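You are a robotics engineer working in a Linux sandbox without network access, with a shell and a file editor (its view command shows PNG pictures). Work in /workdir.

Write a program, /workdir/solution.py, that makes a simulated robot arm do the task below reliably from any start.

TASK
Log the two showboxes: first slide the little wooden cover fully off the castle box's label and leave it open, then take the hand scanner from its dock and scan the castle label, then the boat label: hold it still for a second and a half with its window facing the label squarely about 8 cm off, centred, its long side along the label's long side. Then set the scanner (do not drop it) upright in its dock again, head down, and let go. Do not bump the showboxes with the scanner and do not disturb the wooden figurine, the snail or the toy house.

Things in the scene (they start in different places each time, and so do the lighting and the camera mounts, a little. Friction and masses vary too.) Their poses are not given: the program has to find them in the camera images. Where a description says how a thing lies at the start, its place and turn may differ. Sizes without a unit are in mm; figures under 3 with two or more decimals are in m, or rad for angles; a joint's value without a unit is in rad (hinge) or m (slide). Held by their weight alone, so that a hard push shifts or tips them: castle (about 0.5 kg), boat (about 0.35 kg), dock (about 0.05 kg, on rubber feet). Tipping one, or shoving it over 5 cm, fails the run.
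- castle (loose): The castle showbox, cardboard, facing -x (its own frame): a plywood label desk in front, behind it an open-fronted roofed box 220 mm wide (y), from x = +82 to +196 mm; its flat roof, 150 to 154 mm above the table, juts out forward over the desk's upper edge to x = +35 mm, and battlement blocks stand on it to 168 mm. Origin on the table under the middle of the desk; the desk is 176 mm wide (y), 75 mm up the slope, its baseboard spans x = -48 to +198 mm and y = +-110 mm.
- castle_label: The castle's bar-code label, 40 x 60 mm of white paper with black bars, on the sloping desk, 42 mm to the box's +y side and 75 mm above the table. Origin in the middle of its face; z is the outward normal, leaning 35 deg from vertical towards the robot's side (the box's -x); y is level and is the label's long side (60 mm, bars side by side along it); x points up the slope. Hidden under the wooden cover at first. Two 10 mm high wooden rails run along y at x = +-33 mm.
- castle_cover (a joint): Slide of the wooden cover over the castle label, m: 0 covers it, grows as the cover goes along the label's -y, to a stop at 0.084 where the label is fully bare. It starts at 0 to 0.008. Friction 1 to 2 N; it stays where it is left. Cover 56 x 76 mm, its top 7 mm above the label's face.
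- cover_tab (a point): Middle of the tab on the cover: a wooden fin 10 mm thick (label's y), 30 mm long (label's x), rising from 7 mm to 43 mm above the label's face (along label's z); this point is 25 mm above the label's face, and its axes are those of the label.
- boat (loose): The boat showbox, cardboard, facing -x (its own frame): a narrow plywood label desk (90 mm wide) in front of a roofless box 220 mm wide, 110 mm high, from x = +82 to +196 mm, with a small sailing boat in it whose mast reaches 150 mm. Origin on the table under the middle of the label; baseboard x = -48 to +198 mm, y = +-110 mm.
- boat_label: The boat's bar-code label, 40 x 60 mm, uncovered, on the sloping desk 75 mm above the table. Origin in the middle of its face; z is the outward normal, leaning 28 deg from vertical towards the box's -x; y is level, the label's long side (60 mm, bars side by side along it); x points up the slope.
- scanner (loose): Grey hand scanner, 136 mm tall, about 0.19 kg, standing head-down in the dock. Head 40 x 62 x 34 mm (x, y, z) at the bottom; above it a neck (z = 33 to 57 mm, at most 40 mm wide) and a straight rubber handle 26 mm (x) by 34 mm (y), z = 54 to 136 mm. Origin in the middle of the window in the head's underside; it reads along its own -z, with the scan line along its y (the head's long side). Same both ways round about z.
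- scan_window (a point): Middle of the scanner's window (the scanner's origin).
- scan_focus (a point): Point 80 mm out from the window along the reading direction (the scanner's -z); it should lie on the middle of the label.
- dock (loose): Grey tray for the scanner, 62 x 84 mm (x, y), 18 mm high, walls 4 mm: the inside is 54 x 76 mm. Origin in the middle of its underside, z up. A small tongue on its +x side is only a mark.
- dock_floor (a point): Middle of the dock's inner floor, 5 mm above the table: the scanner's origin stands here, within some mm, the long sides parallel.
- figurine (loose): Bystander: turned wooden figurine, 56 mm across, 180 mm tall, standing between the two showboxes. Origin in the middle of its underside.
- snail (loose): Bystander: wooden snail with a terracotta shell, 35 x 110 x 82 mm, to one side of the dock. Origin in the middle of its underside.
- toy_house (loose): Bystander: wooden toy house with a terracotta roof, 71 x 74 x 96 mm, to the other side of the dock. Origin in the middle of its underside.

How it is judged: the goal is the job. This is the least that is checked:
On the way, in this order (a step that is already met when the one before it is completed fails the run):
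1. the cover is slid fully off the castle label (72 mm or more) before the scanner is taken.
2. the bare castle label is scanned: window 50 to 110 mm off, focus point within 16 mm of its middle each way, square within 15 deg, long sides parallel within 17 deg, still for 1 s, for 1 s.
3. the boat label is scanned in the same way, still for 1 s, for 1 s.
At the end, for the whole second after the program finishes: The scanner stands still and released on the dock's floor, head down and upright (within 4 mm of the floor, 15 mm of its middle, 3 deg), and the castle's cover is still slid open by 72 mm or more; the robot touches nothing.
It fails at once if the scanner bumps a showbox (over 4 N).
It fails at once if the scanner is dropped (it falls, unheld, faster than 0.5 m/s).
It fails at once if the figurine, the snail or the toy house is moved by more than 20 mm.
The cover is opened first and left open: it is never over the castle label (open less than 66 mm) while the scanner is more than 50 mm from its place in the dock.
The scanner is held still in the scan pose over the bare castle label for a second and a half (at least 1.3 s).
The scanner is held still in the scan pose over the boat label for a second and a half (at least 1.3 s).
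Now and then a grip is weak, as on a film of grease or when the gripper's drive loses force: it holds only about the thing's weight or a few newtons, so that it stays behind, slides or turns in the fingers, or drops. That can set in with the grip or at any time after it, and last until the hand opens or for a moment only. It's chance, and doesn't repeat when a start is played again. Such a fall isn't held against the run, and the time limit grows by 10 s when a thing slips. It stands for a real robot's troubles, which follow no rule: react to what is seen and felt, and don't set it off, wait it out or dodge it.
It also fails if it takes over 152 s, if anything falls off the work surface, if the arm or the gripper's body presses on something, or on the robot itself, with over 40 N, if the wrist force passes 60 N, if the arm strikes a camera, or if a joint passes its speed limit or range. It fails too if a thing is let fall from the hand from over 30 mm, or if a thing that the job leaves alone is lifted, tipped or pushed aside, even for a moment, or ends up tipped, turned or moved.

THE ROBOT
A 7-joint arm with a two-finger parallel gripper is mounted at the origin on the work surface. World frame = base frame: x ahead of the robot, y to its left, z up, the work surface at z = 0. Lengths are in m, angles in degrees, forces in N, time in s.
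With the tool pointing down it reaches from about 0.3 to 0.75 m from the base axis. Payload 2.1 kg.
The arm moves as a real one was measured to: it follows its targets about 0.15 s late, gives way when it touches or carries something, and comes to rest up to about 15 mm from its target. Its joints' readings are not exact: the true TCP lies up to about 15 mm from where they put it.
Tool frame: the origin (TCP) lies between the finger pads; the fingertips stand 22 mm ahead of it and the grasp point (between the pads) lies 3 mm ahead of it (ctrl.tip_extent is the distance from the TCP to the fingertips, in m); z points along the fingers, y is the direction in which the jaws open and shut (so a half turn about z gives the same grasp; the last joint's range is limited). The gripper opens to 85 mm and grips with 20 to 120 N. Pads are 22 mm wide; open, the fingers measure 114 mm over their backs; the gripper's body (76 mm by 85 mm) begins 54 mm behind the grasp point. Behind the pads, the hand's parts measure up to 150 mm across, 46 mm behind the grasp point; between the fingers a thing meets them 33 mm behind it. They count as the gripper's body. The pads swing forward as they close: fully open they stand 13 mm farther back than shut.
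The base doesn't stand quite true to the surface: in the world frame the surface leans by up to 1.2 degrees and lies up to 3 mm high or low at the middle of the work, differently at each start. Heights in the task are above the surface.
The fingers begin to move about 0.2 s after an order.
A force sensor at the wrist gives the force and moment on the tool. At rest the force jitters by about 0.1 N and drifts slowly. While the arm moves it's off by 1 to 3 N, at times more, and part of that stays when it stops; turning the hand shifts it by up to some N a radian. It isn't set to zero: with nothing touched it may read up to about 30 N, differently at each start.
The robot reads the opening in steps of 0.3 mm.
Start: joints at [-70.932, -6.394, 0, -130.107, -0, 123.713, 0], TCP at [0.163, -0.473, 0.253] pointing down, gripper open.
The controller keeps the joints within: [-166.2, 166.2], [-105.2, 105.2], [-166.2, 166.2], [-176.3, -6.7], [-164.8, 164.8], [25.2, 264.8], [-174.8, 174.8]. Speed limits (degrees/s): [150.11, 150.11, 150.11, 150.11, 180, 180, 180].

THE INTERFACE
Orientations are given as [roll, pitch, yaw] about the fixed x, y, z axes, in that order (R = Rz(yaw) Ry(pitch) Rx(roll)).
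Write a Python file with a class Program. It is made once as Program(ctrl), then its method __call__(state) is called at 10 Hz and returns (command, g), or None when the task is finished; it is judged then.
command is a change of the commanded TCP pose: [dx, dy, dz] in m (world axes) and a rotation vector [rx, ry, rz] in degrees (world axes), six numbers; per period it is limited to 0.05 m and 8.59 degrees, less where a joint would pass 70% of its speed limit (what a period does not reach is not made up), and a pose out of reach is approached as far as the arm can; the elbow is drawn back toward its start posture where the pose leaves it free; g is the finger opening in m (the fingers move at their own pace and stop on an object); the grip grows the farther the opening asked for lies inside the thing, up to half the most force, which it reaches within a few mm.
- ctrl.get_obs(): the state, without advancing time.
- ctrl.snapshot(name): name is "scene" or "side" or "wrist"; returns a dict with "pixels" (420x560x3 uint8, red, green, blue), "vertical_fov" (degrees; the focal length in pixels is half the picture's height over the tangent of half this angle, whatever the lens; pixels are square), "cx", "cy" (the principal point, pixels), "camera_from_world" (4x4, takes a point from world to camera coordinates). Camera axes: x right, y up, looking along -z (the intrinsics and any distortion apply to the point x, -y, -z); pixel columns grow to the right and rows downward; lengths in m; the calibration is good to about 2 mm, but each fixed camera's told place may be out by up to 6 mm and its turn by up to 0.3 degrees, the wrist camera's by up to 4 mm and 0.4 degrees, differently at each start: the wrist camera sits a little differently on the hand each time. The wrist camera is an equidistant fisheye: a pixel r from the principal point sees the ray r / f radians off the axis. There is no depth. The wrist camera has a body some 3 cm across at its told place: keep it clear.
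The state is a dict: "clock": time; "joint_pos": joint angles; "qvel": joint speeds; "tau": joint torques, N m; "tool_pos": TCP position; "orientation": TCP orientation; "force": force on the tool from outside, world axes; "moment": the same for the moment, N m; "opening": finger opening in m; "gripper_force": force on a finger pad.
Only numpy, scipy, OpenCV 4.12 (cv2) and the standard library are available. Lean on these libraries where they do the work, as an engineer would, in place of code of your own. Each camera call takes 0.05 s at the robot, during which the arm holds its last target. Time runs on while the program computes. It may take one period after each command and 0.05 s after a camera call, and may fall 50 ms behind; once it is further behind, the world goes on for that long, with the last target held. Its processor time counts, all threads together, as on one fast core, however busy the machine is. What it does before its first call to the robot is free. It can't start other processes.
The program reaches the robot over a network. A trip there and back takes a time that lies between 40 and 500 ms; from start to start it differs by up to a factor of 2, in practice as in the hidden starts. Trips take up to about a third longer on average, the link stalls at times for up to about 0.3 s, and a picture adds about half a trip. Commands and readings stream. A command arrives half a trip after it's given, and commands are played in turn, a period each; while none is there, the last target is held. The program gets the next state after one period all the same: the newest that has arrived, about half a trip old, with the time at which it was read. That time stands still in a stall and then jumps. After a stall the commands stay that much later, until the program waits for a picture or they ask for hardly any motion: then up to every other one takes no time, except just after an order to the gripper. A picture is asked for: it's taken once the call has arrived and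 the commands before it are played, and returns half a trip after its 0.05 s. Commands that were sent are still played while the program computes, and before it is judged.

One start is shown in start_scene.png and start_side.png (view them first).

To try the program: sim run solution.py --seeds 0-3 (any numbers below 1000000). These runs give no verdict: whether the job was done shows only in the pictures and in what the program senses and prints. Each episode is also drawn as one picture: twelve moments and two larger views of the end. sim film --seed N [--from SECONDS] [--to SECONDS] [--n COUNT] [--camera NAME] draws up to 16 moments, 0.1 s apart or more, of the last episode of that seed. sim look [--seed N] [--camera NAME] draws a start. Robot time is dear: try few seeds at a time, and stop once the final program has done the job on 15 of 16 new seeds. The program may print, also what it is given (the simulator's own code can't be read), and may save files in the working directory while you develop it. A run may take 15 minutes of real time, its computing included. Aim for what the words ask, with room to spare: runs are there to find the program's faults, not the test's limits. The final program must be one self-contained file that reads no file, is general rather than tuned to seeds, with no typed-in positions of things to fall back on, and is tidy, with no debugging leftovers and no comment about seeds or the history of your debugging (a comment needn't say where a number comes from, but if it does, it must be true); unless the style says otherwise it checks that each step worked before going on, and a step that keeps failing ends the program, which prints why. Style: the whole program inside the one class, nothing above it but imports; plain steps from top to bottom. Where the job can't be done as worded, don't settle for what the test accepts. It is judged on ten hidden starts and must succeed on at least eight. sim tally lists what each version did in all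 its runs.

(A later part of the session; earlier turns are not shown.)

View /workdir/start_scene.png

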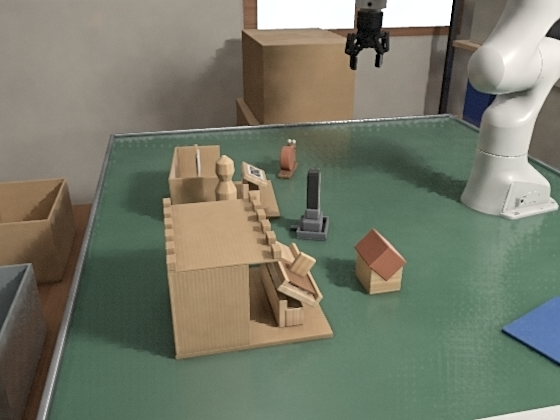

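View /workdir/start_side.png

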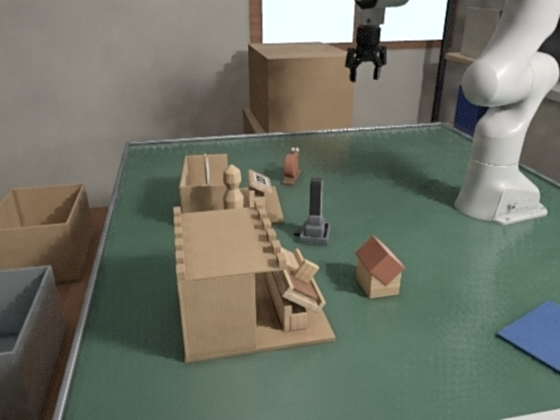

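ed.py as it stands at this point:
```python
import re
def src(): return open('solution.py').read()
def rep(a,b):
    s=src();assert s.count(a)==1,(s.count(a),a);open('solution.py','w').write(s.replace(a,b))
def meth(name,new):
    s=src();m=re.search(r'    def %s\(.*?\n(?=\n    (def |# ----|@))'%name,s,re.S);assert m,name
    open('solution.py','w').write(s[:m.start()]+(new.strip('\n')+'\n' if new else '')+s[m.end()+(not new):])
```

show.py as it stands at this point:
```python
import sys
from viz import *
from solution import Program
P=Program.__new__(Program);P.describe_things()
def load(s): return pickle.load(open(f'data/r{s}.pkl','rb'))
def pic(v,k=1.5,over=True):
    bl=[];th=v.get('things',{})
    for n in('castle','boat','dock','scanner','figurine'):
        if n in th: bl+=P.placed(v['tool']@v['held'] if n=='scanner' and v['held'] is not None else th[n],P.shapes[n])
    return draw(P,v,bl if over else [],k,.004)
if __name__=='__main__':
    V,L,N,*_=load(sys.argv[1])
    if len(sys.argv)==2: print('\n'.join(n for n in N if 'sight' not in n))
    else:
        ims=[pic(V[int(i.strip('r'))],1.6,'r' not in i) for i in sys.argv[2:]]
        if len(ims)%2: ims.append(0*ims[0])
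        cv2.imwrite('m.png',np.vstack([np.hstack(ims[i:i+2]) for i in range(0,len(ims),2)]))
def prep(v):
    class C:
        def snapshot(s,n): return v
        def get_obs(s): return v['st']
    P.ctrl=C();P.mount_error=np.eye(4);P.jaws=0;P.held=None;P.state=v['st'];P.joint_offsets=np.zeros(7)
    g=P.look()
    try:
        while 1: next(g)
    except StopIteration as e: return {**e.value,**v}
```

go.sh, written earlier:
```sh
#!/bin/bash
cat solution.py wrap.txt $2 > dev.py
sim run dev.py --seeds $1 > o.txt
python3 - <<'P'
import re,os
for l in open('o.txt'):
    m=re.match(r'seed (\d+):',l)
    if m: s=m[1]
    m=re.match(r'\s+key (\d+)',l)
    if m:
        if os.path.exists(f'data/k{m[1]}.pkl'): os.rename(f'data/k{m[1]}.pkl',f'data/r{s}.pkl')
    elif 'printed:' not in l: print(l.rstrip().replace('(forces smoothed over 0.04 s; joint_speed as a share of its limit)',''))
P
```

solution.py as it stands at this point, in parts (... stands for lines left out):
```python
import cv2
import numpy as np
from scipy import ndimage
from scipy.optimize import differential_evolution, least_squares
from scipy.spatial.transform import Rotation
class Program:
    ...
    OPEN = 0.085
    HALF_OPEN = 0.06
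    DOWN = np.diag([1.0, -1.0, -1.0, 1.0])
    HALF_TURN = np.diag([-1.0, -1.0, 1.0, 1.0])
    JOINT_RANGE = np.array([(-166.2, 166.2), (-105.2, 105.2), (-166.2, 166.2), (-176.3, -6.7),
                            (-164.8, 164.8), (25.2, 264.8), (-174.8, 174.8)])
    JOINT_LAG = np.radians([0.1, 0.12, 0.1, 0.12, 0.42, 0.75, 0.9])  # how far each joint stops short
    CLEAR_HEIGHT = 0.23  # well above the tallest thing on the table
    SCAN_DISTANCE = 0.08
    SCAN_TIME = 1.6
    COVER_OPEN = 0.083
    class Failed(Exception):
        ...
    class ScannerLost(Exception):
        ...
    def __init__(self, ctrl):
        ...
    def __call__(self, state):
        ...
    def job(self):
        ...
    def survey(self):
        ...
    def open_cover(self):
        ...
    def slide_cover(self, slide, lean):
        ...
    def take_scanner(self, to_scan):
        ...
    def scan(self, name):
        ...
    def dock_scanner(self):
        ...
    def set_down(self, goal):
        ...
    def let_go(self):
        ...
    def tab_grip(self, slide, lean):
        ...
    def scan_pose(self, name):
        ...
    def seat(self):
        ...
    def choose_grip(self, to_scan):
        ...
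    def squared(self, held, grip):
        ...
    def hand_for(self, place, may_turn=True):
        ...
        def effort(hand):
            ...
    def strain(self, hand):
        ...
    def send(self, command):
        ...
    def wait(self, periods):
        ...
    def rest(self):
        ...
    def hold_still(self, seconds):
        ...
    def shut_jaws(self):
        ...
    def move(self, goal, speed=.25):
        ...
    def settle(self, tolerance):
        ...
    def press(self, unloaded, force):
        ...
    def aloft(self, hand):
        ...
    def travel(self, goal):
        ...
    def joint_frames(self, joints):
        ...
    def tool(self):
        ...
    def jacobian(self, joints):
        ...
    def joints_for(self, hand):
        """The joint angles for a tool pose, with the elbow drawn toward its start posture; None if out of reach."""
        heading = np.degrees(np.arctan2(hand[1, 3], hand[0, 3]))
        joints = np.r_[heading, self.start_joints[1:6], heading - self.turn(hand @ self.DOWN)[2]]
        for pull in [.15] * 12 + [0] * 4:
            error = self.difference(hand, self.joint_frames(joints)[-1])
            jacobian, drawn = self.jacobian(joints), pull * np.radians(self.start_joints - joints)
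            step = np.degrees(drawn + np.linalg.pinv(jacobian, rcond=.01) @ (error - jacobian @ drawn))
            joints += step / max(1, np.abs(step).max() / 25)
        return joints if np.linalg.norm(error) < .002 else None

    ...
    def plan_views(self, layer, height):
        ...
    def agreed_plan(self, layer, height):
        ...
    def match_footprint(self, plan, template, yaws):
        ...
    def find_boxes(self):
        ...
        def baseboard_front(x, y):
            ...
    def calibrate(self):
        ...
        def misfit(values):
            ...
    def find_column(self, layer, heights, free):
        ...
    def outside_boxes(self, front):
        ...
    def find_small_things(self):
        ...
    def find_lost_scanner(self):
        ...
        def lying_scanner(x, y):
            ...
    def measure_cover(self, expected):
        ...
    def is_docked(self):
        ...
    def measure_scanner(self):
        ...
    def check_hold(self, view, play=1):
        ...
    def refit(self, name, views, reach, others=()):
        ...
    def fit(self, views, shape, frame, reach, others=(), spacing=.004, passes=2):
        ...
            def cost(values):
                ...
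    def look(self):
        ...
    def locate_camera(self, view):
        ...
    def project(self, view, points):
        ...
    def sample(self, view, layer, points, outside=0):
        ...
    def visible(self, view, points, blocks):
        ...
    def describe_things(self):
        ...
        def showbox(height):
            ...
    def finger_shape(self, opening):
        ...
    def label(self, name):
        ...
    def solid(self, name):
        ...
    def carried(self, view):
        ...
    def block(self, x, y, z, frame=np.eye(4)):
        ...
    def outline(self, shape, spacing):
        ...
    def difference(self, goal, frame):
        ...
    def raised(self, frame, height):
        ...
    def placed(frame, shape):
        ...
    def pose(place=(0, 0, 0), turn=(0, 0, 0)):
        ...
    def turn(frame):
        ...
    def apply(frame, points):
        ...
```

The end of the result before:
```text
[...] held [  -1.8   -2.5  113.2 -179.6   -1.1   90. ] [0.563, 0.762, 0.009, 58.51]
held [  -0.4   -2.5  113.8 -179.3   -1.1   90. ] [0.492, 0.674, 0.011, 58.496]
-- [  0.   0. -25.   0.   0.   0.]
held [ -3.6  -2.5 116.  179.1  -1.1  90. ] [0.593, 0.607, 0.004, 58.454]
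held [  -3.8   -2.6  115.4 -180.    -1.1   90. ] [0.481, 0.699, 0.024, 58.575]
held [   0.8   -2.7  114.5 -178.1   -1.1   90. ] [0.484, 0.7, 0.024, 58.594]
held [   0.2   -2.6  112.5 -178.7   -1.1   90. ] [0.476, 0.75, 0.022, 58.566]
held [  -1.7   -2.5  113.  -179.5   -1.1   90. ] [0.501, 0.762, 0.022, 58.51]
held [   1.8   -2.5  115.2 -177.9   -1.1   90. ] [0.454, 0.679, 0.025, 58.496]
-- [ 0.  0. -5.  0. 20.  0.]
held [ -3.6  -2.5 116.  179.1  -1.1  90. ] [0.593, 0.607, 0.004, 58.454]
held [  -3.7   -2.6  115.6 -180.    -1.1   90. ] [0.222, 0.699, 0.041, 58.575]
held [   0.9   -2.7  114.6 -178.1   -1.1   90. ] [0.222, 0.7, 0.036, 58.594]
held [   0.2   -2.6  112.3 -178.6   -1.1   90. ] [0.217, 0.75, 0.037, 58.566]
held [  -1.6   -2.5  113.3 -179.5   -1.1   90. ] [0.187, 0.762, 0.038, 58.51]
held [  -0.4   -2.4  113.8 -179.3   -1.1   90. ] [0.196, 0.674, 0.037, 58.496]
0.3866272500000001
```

```bash
cd /workdir; python3 - <<'E'
from ed import *
rep("for pull in [.15] * 12 + [0] * 4:","for pull in [.6] * 10 + [0] * 4:")
rep("pull * np.radians(self.start_joints - joints)","pull * np.radians(self.start_joints - joints) * (0, 0, 1, 0, 0, 0, 0)")
E
./go.sh 0-3; for s in 0 1; do python3 show.py $s; done; for s in 2 3; do python3 show.py $s | grep -vE "settle|press"; done
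```

```text
seed 0: ran (79.7 s, 5.08 s of it while the program computed)
  peaks : {'wrist_N': 14.05, 'joint_speed': 0.47}
    The cover is open by 84 mm.
    Scanned the castle label.
    Scanned the boat label.
    Done: the scanner stands in its dock.
seed 1: ran (90.98 s, 5.42 s of it while the program computed)
  peaks : {'wrist_N': 12.78, 'joint_speed': 0.29}
    The cover is open by 84 mm.
    Scanned the castle label.
    Scanned the boat label.
    Done: the scanner stands in its dock.
seed 2: ran (74.7 s, 4.97 s of it while the program computed)
  peaks : {'wrist_N': 14.75, 'joint_speed': 0.46}
    The cover is open by 83 mm.
    Scanned the castle label.
    Scanned the boat label.
    Done: the scanner stands in its dock.
seed 3: ran (96.11 s, 5.73 s of it while the program computed)
  peaks : {'wrist_N': 11.17, 'joint_speed': 0.44}
    The cover is open by 83 mm.
    The grip has gone slack.
    The grip did not hold; taking it again.
    Scanned the castle label.
    Scanned the boat label.
    Done: the scanner stands in its dock.
seed 0 drawn, picture: /workdir/pics/film_17_0.png
seed 1 drawn, picture: /workdir/pics/film_17_1.png
seed 2 drawn, picture: /workdir/pics/film_17_2.png
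seed 3 drawn, picture: /workdir/pics/film_17_3.png
4 run
8.2 #2 box [ 580. -132.    0.    0.    0.    8.] [0.66, 1.09]
8.2 #2 box [636. 192.   0.   0.   0. -12.] [1.16, 0.51]
8.2 #2 calibrated [ 0.   0.  -4.2  0.1 -0.5 -0. ] [ 0.   0.6  0.1 -0.4  1.7  0.2 -0.2] 0.256 6.0
8.2 #2 dock [404.  164.   -0.3   0.1  -0.5  -0. ] 0.564
8.2 #2 toy [ 424.  -296.    -1.2    0.1   -0.5   -0. ] 0.57
8.2 #2 other toy [396.  348.    0.    0.1  -0.5  -0. ] 0.54
8.2 #2 figurine [488.   92.    0.3   0.1  -0.5  -0. ] 0.612
8.2 #2 dock [410.4 170.5   1.8  -0.1  -0.5  24.4] [0.25, 0.23, 0.33, 0.6, 0.6, 0.23]
13.7 #3 refit castle [-1.2 -1.4 -0.5  0.3  0.5  0.3] 1.016
13.7 #3 cover  0.004 [0.77, 0.68, 0.26, 0.25, 0.35, 0.21, 0.05, 0.07, 0.31]
15.8 #3 settle [ 1.4  1.7 -3.8 -0.   0.4  0.3]
17.4 #3 settle [ 1.3  1.6 -0.5 -0.3  0.6 -0.4]
19.9 #3 press [ 608.9  250.7  115.2 -179.7  -21.1  -14.6] 9.102
22.8 #3 slid  0.078 11.819
23.9 #3 slid  0.083 11.984
26.9 #4 refit castle [ 2.1 -1.5  0.2 -0.7  0.1 -0.6] 1.043
26.9 #4 cover  0.084 [0.43, 0.43, 0.33, 0.39, 0.39, 0.35, 0.22, 0.31, 0.66]
26.9 #4 grip  0.0 90.0 0.0 0.0 0.0 0.0
32.7 #5 refit scanner [-5.2  3.7 -0.   0.   0.   1.8] 0.688
32.7 #5 refit dock [-2.7  1.8  0.  -0.   0.   0.4] 1.036
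35.0 #5 settle [-1.4 -1.3 -1.9 -0.1 -0.2 -0.2]
36.0 #5 settle [ 0.4  0.4 -2.2 -0.4 -0.2 -0.3]
37.0 #5 settle [-2.3 -2.1  2.6  0.2 -0.   0.3]
38.0 #5 settle [ 2.4 -0.6  1.7  0.1 -0.  -0.2]
41.2 #6 held [  -3.7    0.2  112.3 -179.7    0.6   90. ] 0.79 0.757 0.003 58.939
46.6 #7 held [  -3.    -0.4  112.3 -179.3    0.3   90. ] 0.93 0.934 0.001 58.948
46.6 #7 refit castle [-2.8  2.4 -1.6  0.1 -0.2  0.2] 0.935
48.7 #7 settle [-2.9  2.9 -0.4 -0.4 -0.4  0.3]
49.9 #7 settle [ 2.8 -1.5 -2.1 -0.4  0.2 -0.2]
52.7 #8 held [  -3.    -0.4  112.3 -179.3    0.3   90. ] 0.883 0.884 0.0 58.958
52.7 #8 refit castle [-0.3 -0.3 -0.   0.   0.1 -0.1] 0.974
52.7 #8 AIM castle  [-0.   3.9  2.1] 0.686 1.0 [  31.4    1.3    2.8 -130.7  -53.8  146.    -0.5]
58.7 #9 held [  -3.2    0.1  112.3 -179.8    0.6   90. ] 0.677 0.682 0.0 58.949
58.7 #9 refit boat [-3.7  2.5 -4.4  0.7 -0.1  0.2] 1.137
61.2 #9 settle [ 0.4 -0.5 -0.4 -0.2  0.5  0.9]
64.0 #10 held [  -3.1   -0.5  112.3 -179.8    0.4   90. ] 0.772 0.781 0.001 58.955
64.0 #10 refit boat [-0.5 -1.1 -0.1 -0.2 -0.2 -0. ] 1.052
64.0 #10 AIM boat  [ 0.6  2.8 -0.3] 1.177 1.0 [   3.2  -21.8  -20.1 -156.3   14.   161.9 -126.4]
70.4 #11 held [  -3.2    0.1  112.3 -179.9    0.6   90. ] 0.746 0.713 0.0 58.955
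70.4 #11 refit dock [-0.1  0.1 -0.   0.   0.  -0.2] 1.051
72.5 #11 settle [-0.9 -0.8 -1.   0.1 -0.3  0.1]
74.8 #11 press [ 405.6  173.4  119.1 -179.9    0.4  114.5] 4.468
74.8 #11 DOWN [-0.4 -1.2  0.  -0.2 -0.  -0.1] 1.0
78.1 #12 refit scanner [-0.  -1.1  0.  -0.   0.   0.1] 0.683
78.1 #12 refit dock [-0.   0.3  0.  -0.   0.   0.4] 1.081
8.5 #2 box [656. 152.   0.   0.   0.   0.] [0.66, 1.0]
8.5 #2 box [ 636. -356.    0.    0.    0.    8.] [1.05, 0.65]
8.5 #2 calibrated [ 0.  -0.  -1.7 -0.6 -0.2  0. ] [-1.2  0.   0.4 -0.4  1.2  0.3  0.8] 0.55 6.0
8.5 #2 dock [508.   60.   -0.8  -0.6  -0.2   0. ] 0.302
8.5 #2 toy [464.  308.   -3.5  -0.6  -0.2   0. ] 0.586
8.5 #2 other toy [ 480.  -264.     2.4   -0.6   -0.2    0. ] 0.544
8.5 #2 figurine [596.  -52.    0.6  -0.6  -0.2   0. ] 0.61
8.5 #2 dock [525.9  68.6   1.4  -0.5  -0.4 -19.1] [0.19, 0.31, 0.37, 0.22, 0.22, 0.21]
16.3 #3 refit castle [ 1.1  4.5 -1.2  0.5 -0.7  0.5] 0.859
16.3 #3 cover  0.007 [0.23, 0.43, 0.07, 0.01, 0.08, 0.04, -0.09, -0.09, -0.03]
18.4 #3 settle [ 2.  -2.7 -2.1  0.1  0.   0.1]
20.1 #3 settle [-0.9  1.7 -2.8 -0.2  0.3  0.2]
21.2 #3 settle [-1.8 -1.8  1.6  0.1 -0.3 -1.4]
23.8 #3 press [ 592.3 -307.3  112.3  179.5  -20.9   12.6] 7.293
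24.9 #3 press [ 592.5 -308.1  112.2  179.4  -21.    12.7] 9.513
27.7 #3 slid  0.079 11.284
28.7 #3 slid  0.08 11.183
29.7 #3 slid  0.081 11.895
32.8 #4 refit castle [ 0.5 -1.9 -0.1 -0.6  0.2 -0. ] 0.86
32.8 #4 cover  0.084 [0.14, 0.16, 0.17, 0.28, 0.27, 0.23, 0.1, 0.14, 0.43]
32.8 #4 grip  0.0 90.0 0.0 0.0 0.0 0.0
38.5 #5 refit scanner [-1.7  7.5  0.   0.   0.   4.4] 0.801
38.5 #5 refit dock [-4.4  8.7 -0.   0.   0.   5.6] 1.037
40.7 #5 settle [-1.1 -0.6 -2.4 -0.3 -0.3  0.5]
41.8 #5 settle [-1.7  1.2 -2.3 -0.7 -0.4  0.1]
42.8 #5 settle [-0.9 -1.6  3.4  0.1 -0.1 -0.1]
44.0 #5 settle [ 0.9  0.3  1.6 -0.1  0.1 -0. ]
47.5 #6 held [ -0.8   2.3 112.4 178.9   0.2  90. ] 0.735 0.709 0.014 58.635
55.1 #7 held [ -0.9   1.6 112.4 179.2  -0.   90. ] 0.553 0.589 0.004 58.697
55.1 #7 refit castle [-9.6 -0.9 -0.5 -0.4 -0.7 -0.5] 1.008
57.3 #7 settle [-0.5 -1.  -1.5  0.2 -0.  -0. ]
60.3 #8 held [ -0.8   1.9 112.4 179.9  -0.3  90. ] 0.614 0.615 0.003 58.684
60.3 #8 refit castle [ 1.   0.3 -1.7  0.1 -0.1 -0. ] 0.828
60.3 #8 AIM castle  [ 2.4 -0.6  3.3] 0.866 1.0 [ -31.9   -0.6   -4.4 -134.3   54.7  149.4   -4.1]
66.9 #9 held [ -0.4   2.3 112.4 179.5  -0.6  90. ] 0.573 0.542 0.005 58.695
66.9 #9 refit boat [-13.2   3.9  -0.7   0.2   0.3   0.4] 0.913
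69.2 #9 settle [ 1.4 -0.9 -1.5  0.1  0.6  0. ]
72.1 #10 held [ -0.3   1.7 112.4 179.9  -0.9  90. ] 0.652 0.624 0.001 58.708
72.1 #10 refit boat [-0.3  0.3  0.8  0.1  0.4  0.3] 0.941
72.1 #10 AIM boat  [ 2.7 -3.3  1.2] 1.474 1.0 [   8.8   -3.5   10.2 -136.6  -29.4  155.9  136. ]
77.4 #11 held [ -0.2   1.2 112.4 179.8  -1.1  90. ] 0.694 0.705 0.005 58.714
77.4 #11 refit dock [-3.4 -6.9  0.   0.   0.  -1.8] 0.821
79.5 #11 settle [ 3.7 -0.9 -1.2 -0.  -0.1  0.7]
80.5 #11 settle [-4.2  0.9 -1.7  0.2 -0.4 -0.1]
81.6 #11 settle [ 2.2 -0.5  2.1 -0.1 -0.2  0.6]
82.6 #11 settle [-2.6  1.6  2.1 -0.1 -0.2 -0.1]
84.9 #11 press [ 523.    71.2  119.2  179.    -0.8 -105.5] 2.099
86.0 #11 press [ 523.    71.1  119.1  179.    -0.8 -105.5] 4.293
86.0 #11 DOWN [-0.4  1.9  0.4  0.1 -0.2 -0.2] 1.0
89.4 #12 refit scanner [ 3.2 -2.5  0.   0.   0.  -2.8] 0.699
89.4 #12 refit dock [ 0.5 -0.2  0.   0.   0.   0.5] 0.935
8.3 #2 box [ 696. -144.    0.    0.    0.  -12.] [0.57, 0.95]
8.3 #2 box [628. 188.   0.   0.   0. -12.] [1.1, 0.49]
8.3 #2 calibrated [  0.1   0.1 -10.6   0.6  -1.1  -0. ] [-1.4  0.3  0.5  0.1  1.2 -0.1  0.5] 0.447 6.0
8.3 #2 dock [508.  -36.   -1.1   0.6  -1.1  -0. ] 0.556
8.3 #2 toy [ 480.  -316.    -4.5    0.6   -1.1   -0. ] 0.625
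8.3 #2 other toy [448.  300.    1.    0.6  -1.1  -0. ] 0.549
8.3 #2 figurine [ 504.  -168.    -2.5    0.6   -1.1   -0. ] 0.626
8.3 #2 dock [511.1 -34.6   0.1   0.7  -1.   -6.7] [0.3, 0.14, 0.61, 0.61, 0.22, 0.27]
13.8 #3 refit castle [-2.1  2.2  1.6 -0.4 -0.5  0.3] 0.969
13.8 #3 cover  0.001 [0.8, 0.44, 0.3, 0.33, 0.27, 0.21, -0.01, -0.04, -0.0]
23.4 #3 slid  0.077 11.792
24.5 #3 slid  0.083 11.674
27.5 #4 refit castle [ 2.4  0.6  1.2  0.5 -0.2 -0.7] 1.023
27.5 #4 cover  0.083 [0.2, 0.14, 0.15, 0.34, 0.33, 0.32, 0.34, 0.46, 0.71]
27.5 #4 grip  0.0 90.0 0.0 0.0 0.0 0.0
32.6 #5 refit scanner [-2.6  1.1  0.   0.   0.   0.9] 0.653
32.6 #5 refit dock [-4.4  2.2 -0.  -0.   0.   0.2] 1.0
38.3 #6 held [ -0.5   1.7 115.4 178.7   1.2  90. ] 0.714 0.716 0.006 58.327
44.3 #7 held [ -0.6   0.3 115.4 178.6   0.9  90. ] 0.731 0.72 0.005 58.367
44.3 #7 refit castle [-5.1  2.  -3.5 -0.4  0.7 -0. ] 0.89
49.3 #8 held [  0.1  -0.1 115.4 178.8   0.6  90. ] 0.765 0.753 0.001 58.368
49.3 #8 refit castle [-0.   0.1  0.   0.1  0.1 -0.1] 0.904
49.3 #8 AIM castle  [2.9 0.3 0.9] 0.262 1.0 [  22.2   -2.7    9.  -136.4  -54.3  151.5   -2. ]
55.3 #9 held [  0.2  -0.4 115.4 179.1   0.3  90. ] 0.721 0.71 0.0 58.354
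55.3 #9 refit boat [-3.4  4.2 -2.9  0.4  0.4  0.7] 0.94
60.2 #10 held [ -0.1  -0.5 115.4 178.8   0.2  90. ] 0.753 0.756 0.001 58.338
60.2 #10 refit boat [-0.1  0.3 -0.1 -0.1 -0.1 -0.1] 0.94
60.2 #10 AIM boat  [-0.3 -0.   0.9] 0.267 1.0 [  -5.6   -2.4   -4.9 -138.4    1.4  164.5  -90. ]
65.3 #11 held [ -0.4  -0.1 115.4 178.7   0.4  90. ] 0.661 0.697 0.0 58.381
65.3 #11 refit dock [-0.3 -0.   0.  -0.   0.   0.3] 0.969
69.8 #11 DOWN [-0.2  0.   0.6  0.3 -0.  -0.3] 1.0
73.1 #12 refit scanner [-0.1 -0.6  0.   0.   0.  -2.7] 0.649
73.1 #12 refit dock [ 0.1  0.1 -0.  -0.   0.  -0.2] 0.959
8.8 #2 box [ 680. -196.    0.    0.    0.    0.] [1.11, 0.43]
8.8 #2 box [692. 104.   0.   0.   0.  -8.] [0.65, 0.89]
8.8 #2 calibrated [  0.7  -0.  -27.4  -0.   -2.8   0. ] [ 0.   0.2  0.4  0.3  1.4 -0.3  0.4] 0.345 6.0
8.8 #2 dock [464.1 -80.   -4.5  -0.   -2.8   0. ] 0.552
8.8 #2 toy [ 416.2 -332.    -6.9   -0.    -2.8    0. ] 0.561
8.8 #2 other toy [444.1 268.   -5.6  -0.   -2.8   0. ] 0.53
8.8 #2 figurine [564.  -12.    0.4  -0.   -2.8   0. ] 0.607
8.8 #2 dock [469.3 -79.2  -1.8   0.2  -2.8  -4.8] [0.27, 0.28, 0.61, 0.6, 0.29, 0.29]
15.7 #3 refit castle [ 0.4  3.2 -0.7  0.4  0.2  0.5] 0.988
15.7 #3 cover  0.005 [0.74, 0.72, 0.27, 0.24, 0.29, 0.18, 0.01, -0.15, 0.02]
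25.2 #3 slid  0.081 10.706
26.2 #3 slid  0.083 10.774
29.4 #4 refit castle [ 0.6 -1.4  0.1 -0.5 -0.  -0.2] 0.986
29.4 #4 cover  0.083 [0.12, 0.14, 0.14, 0.28, 0.3, 0.29, 0.28, 0.37, 0.67]
29.4 #4 grip  0.0 90.0 0.0 0.0 0.0 0.0
34.3 #5 refit scanner [ 3.4  5.5  0.   0.   0.  -1.6] 0.612
34.3 #5 refit dock [ 1.2  2.3  0.   0.   0.  -0.2] 0.829
40.2 #6 held [ -2.3   1.7 115.5 179.7   1.   90. ] 0.752 0.731 0.006 22.679
43.9 #6 DOWN [-4.7 -2.4  0.5  0.1  1.1 -0.3] 1.0
46.0 #6 grip  0.0 90.0 0.01 0.0 0.0 0.0
47.7 #7 refit scanner [ 0.3 -2.6 -0.   0.   0.  -0.6] 0.628
47.7 #7 refit dock [ 0.1  0.  -0.   0.   0.  -0.2] 0.843
55.8 #8 held [ -1.5  -1.  112.9 178.4   0.4  90. ] 0.717 0.76 0.003 58.433
64.0 #9 held [ -2.   -0.8 112.9 177.9   0.1  90. ] 0.703 0.735 0.001 58.351
64.0 #9 refit castle [-0.4  3.2  2.4 -0.  -1.2 -0.2] 1.091
69.4 #10 held [ -2.7  -1.  112.9 178.   -0.2  90. ] 0.795 0.847 0.001 58.372
69.4 #10 refit castle [ 2.3  0.8 -1.4  0.4 -0.3 -0. ] 0.977
69.4 #10 AIM castle  [1.5 3.7 5.2] 0.699 1.0 [  10.5   -7.9  -16.9 -147.7   66.2  178.9   14.5]
74.8 #11 held [ -1.7  -0.8 112.9 178.2  -0.5  90. ] 0.606 0.608 0.002 58.388
74.8 #11 refit boat [-1.5  2.8 -1.9 -0.   1.   0.5] 1.004
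80.2 #12 held [ -1.8  -1.1 112.9 178.5  -0.5  90. ] 0.753 0.791 0.006 58.386
80.2 #12 refit boat [ 0.5 -0.   0.3 -0.  -0.1 -0.1] 0.953
80.2 #12 AIM boat  [ 1.7 -3.7 -0. ] 0.668 1.0 [   6.2   -0.8    8.9 -133.7  -36.1  155.4  145. ]
86.3 #13 held [ -2.1  -1.4 112.9 178.8  -0.8  90. ] 0.682 0.665 0.002 58.423
86.3 #13 refit dock [-0.9 -1.8  0.   0.   0.  -0.2] 0.984
91.0 #13 DOWN [-0.3 -3.   1.1 -0.1  0.1  0.4] 1.0
94.4 #14 refit scanner [ 0.1  1.3 -0.   0.   0.   5. ] 0.694
94.4 #14 refit dock [ 0.  -0.2  0.   0.   0.   0.2] 0.951
```

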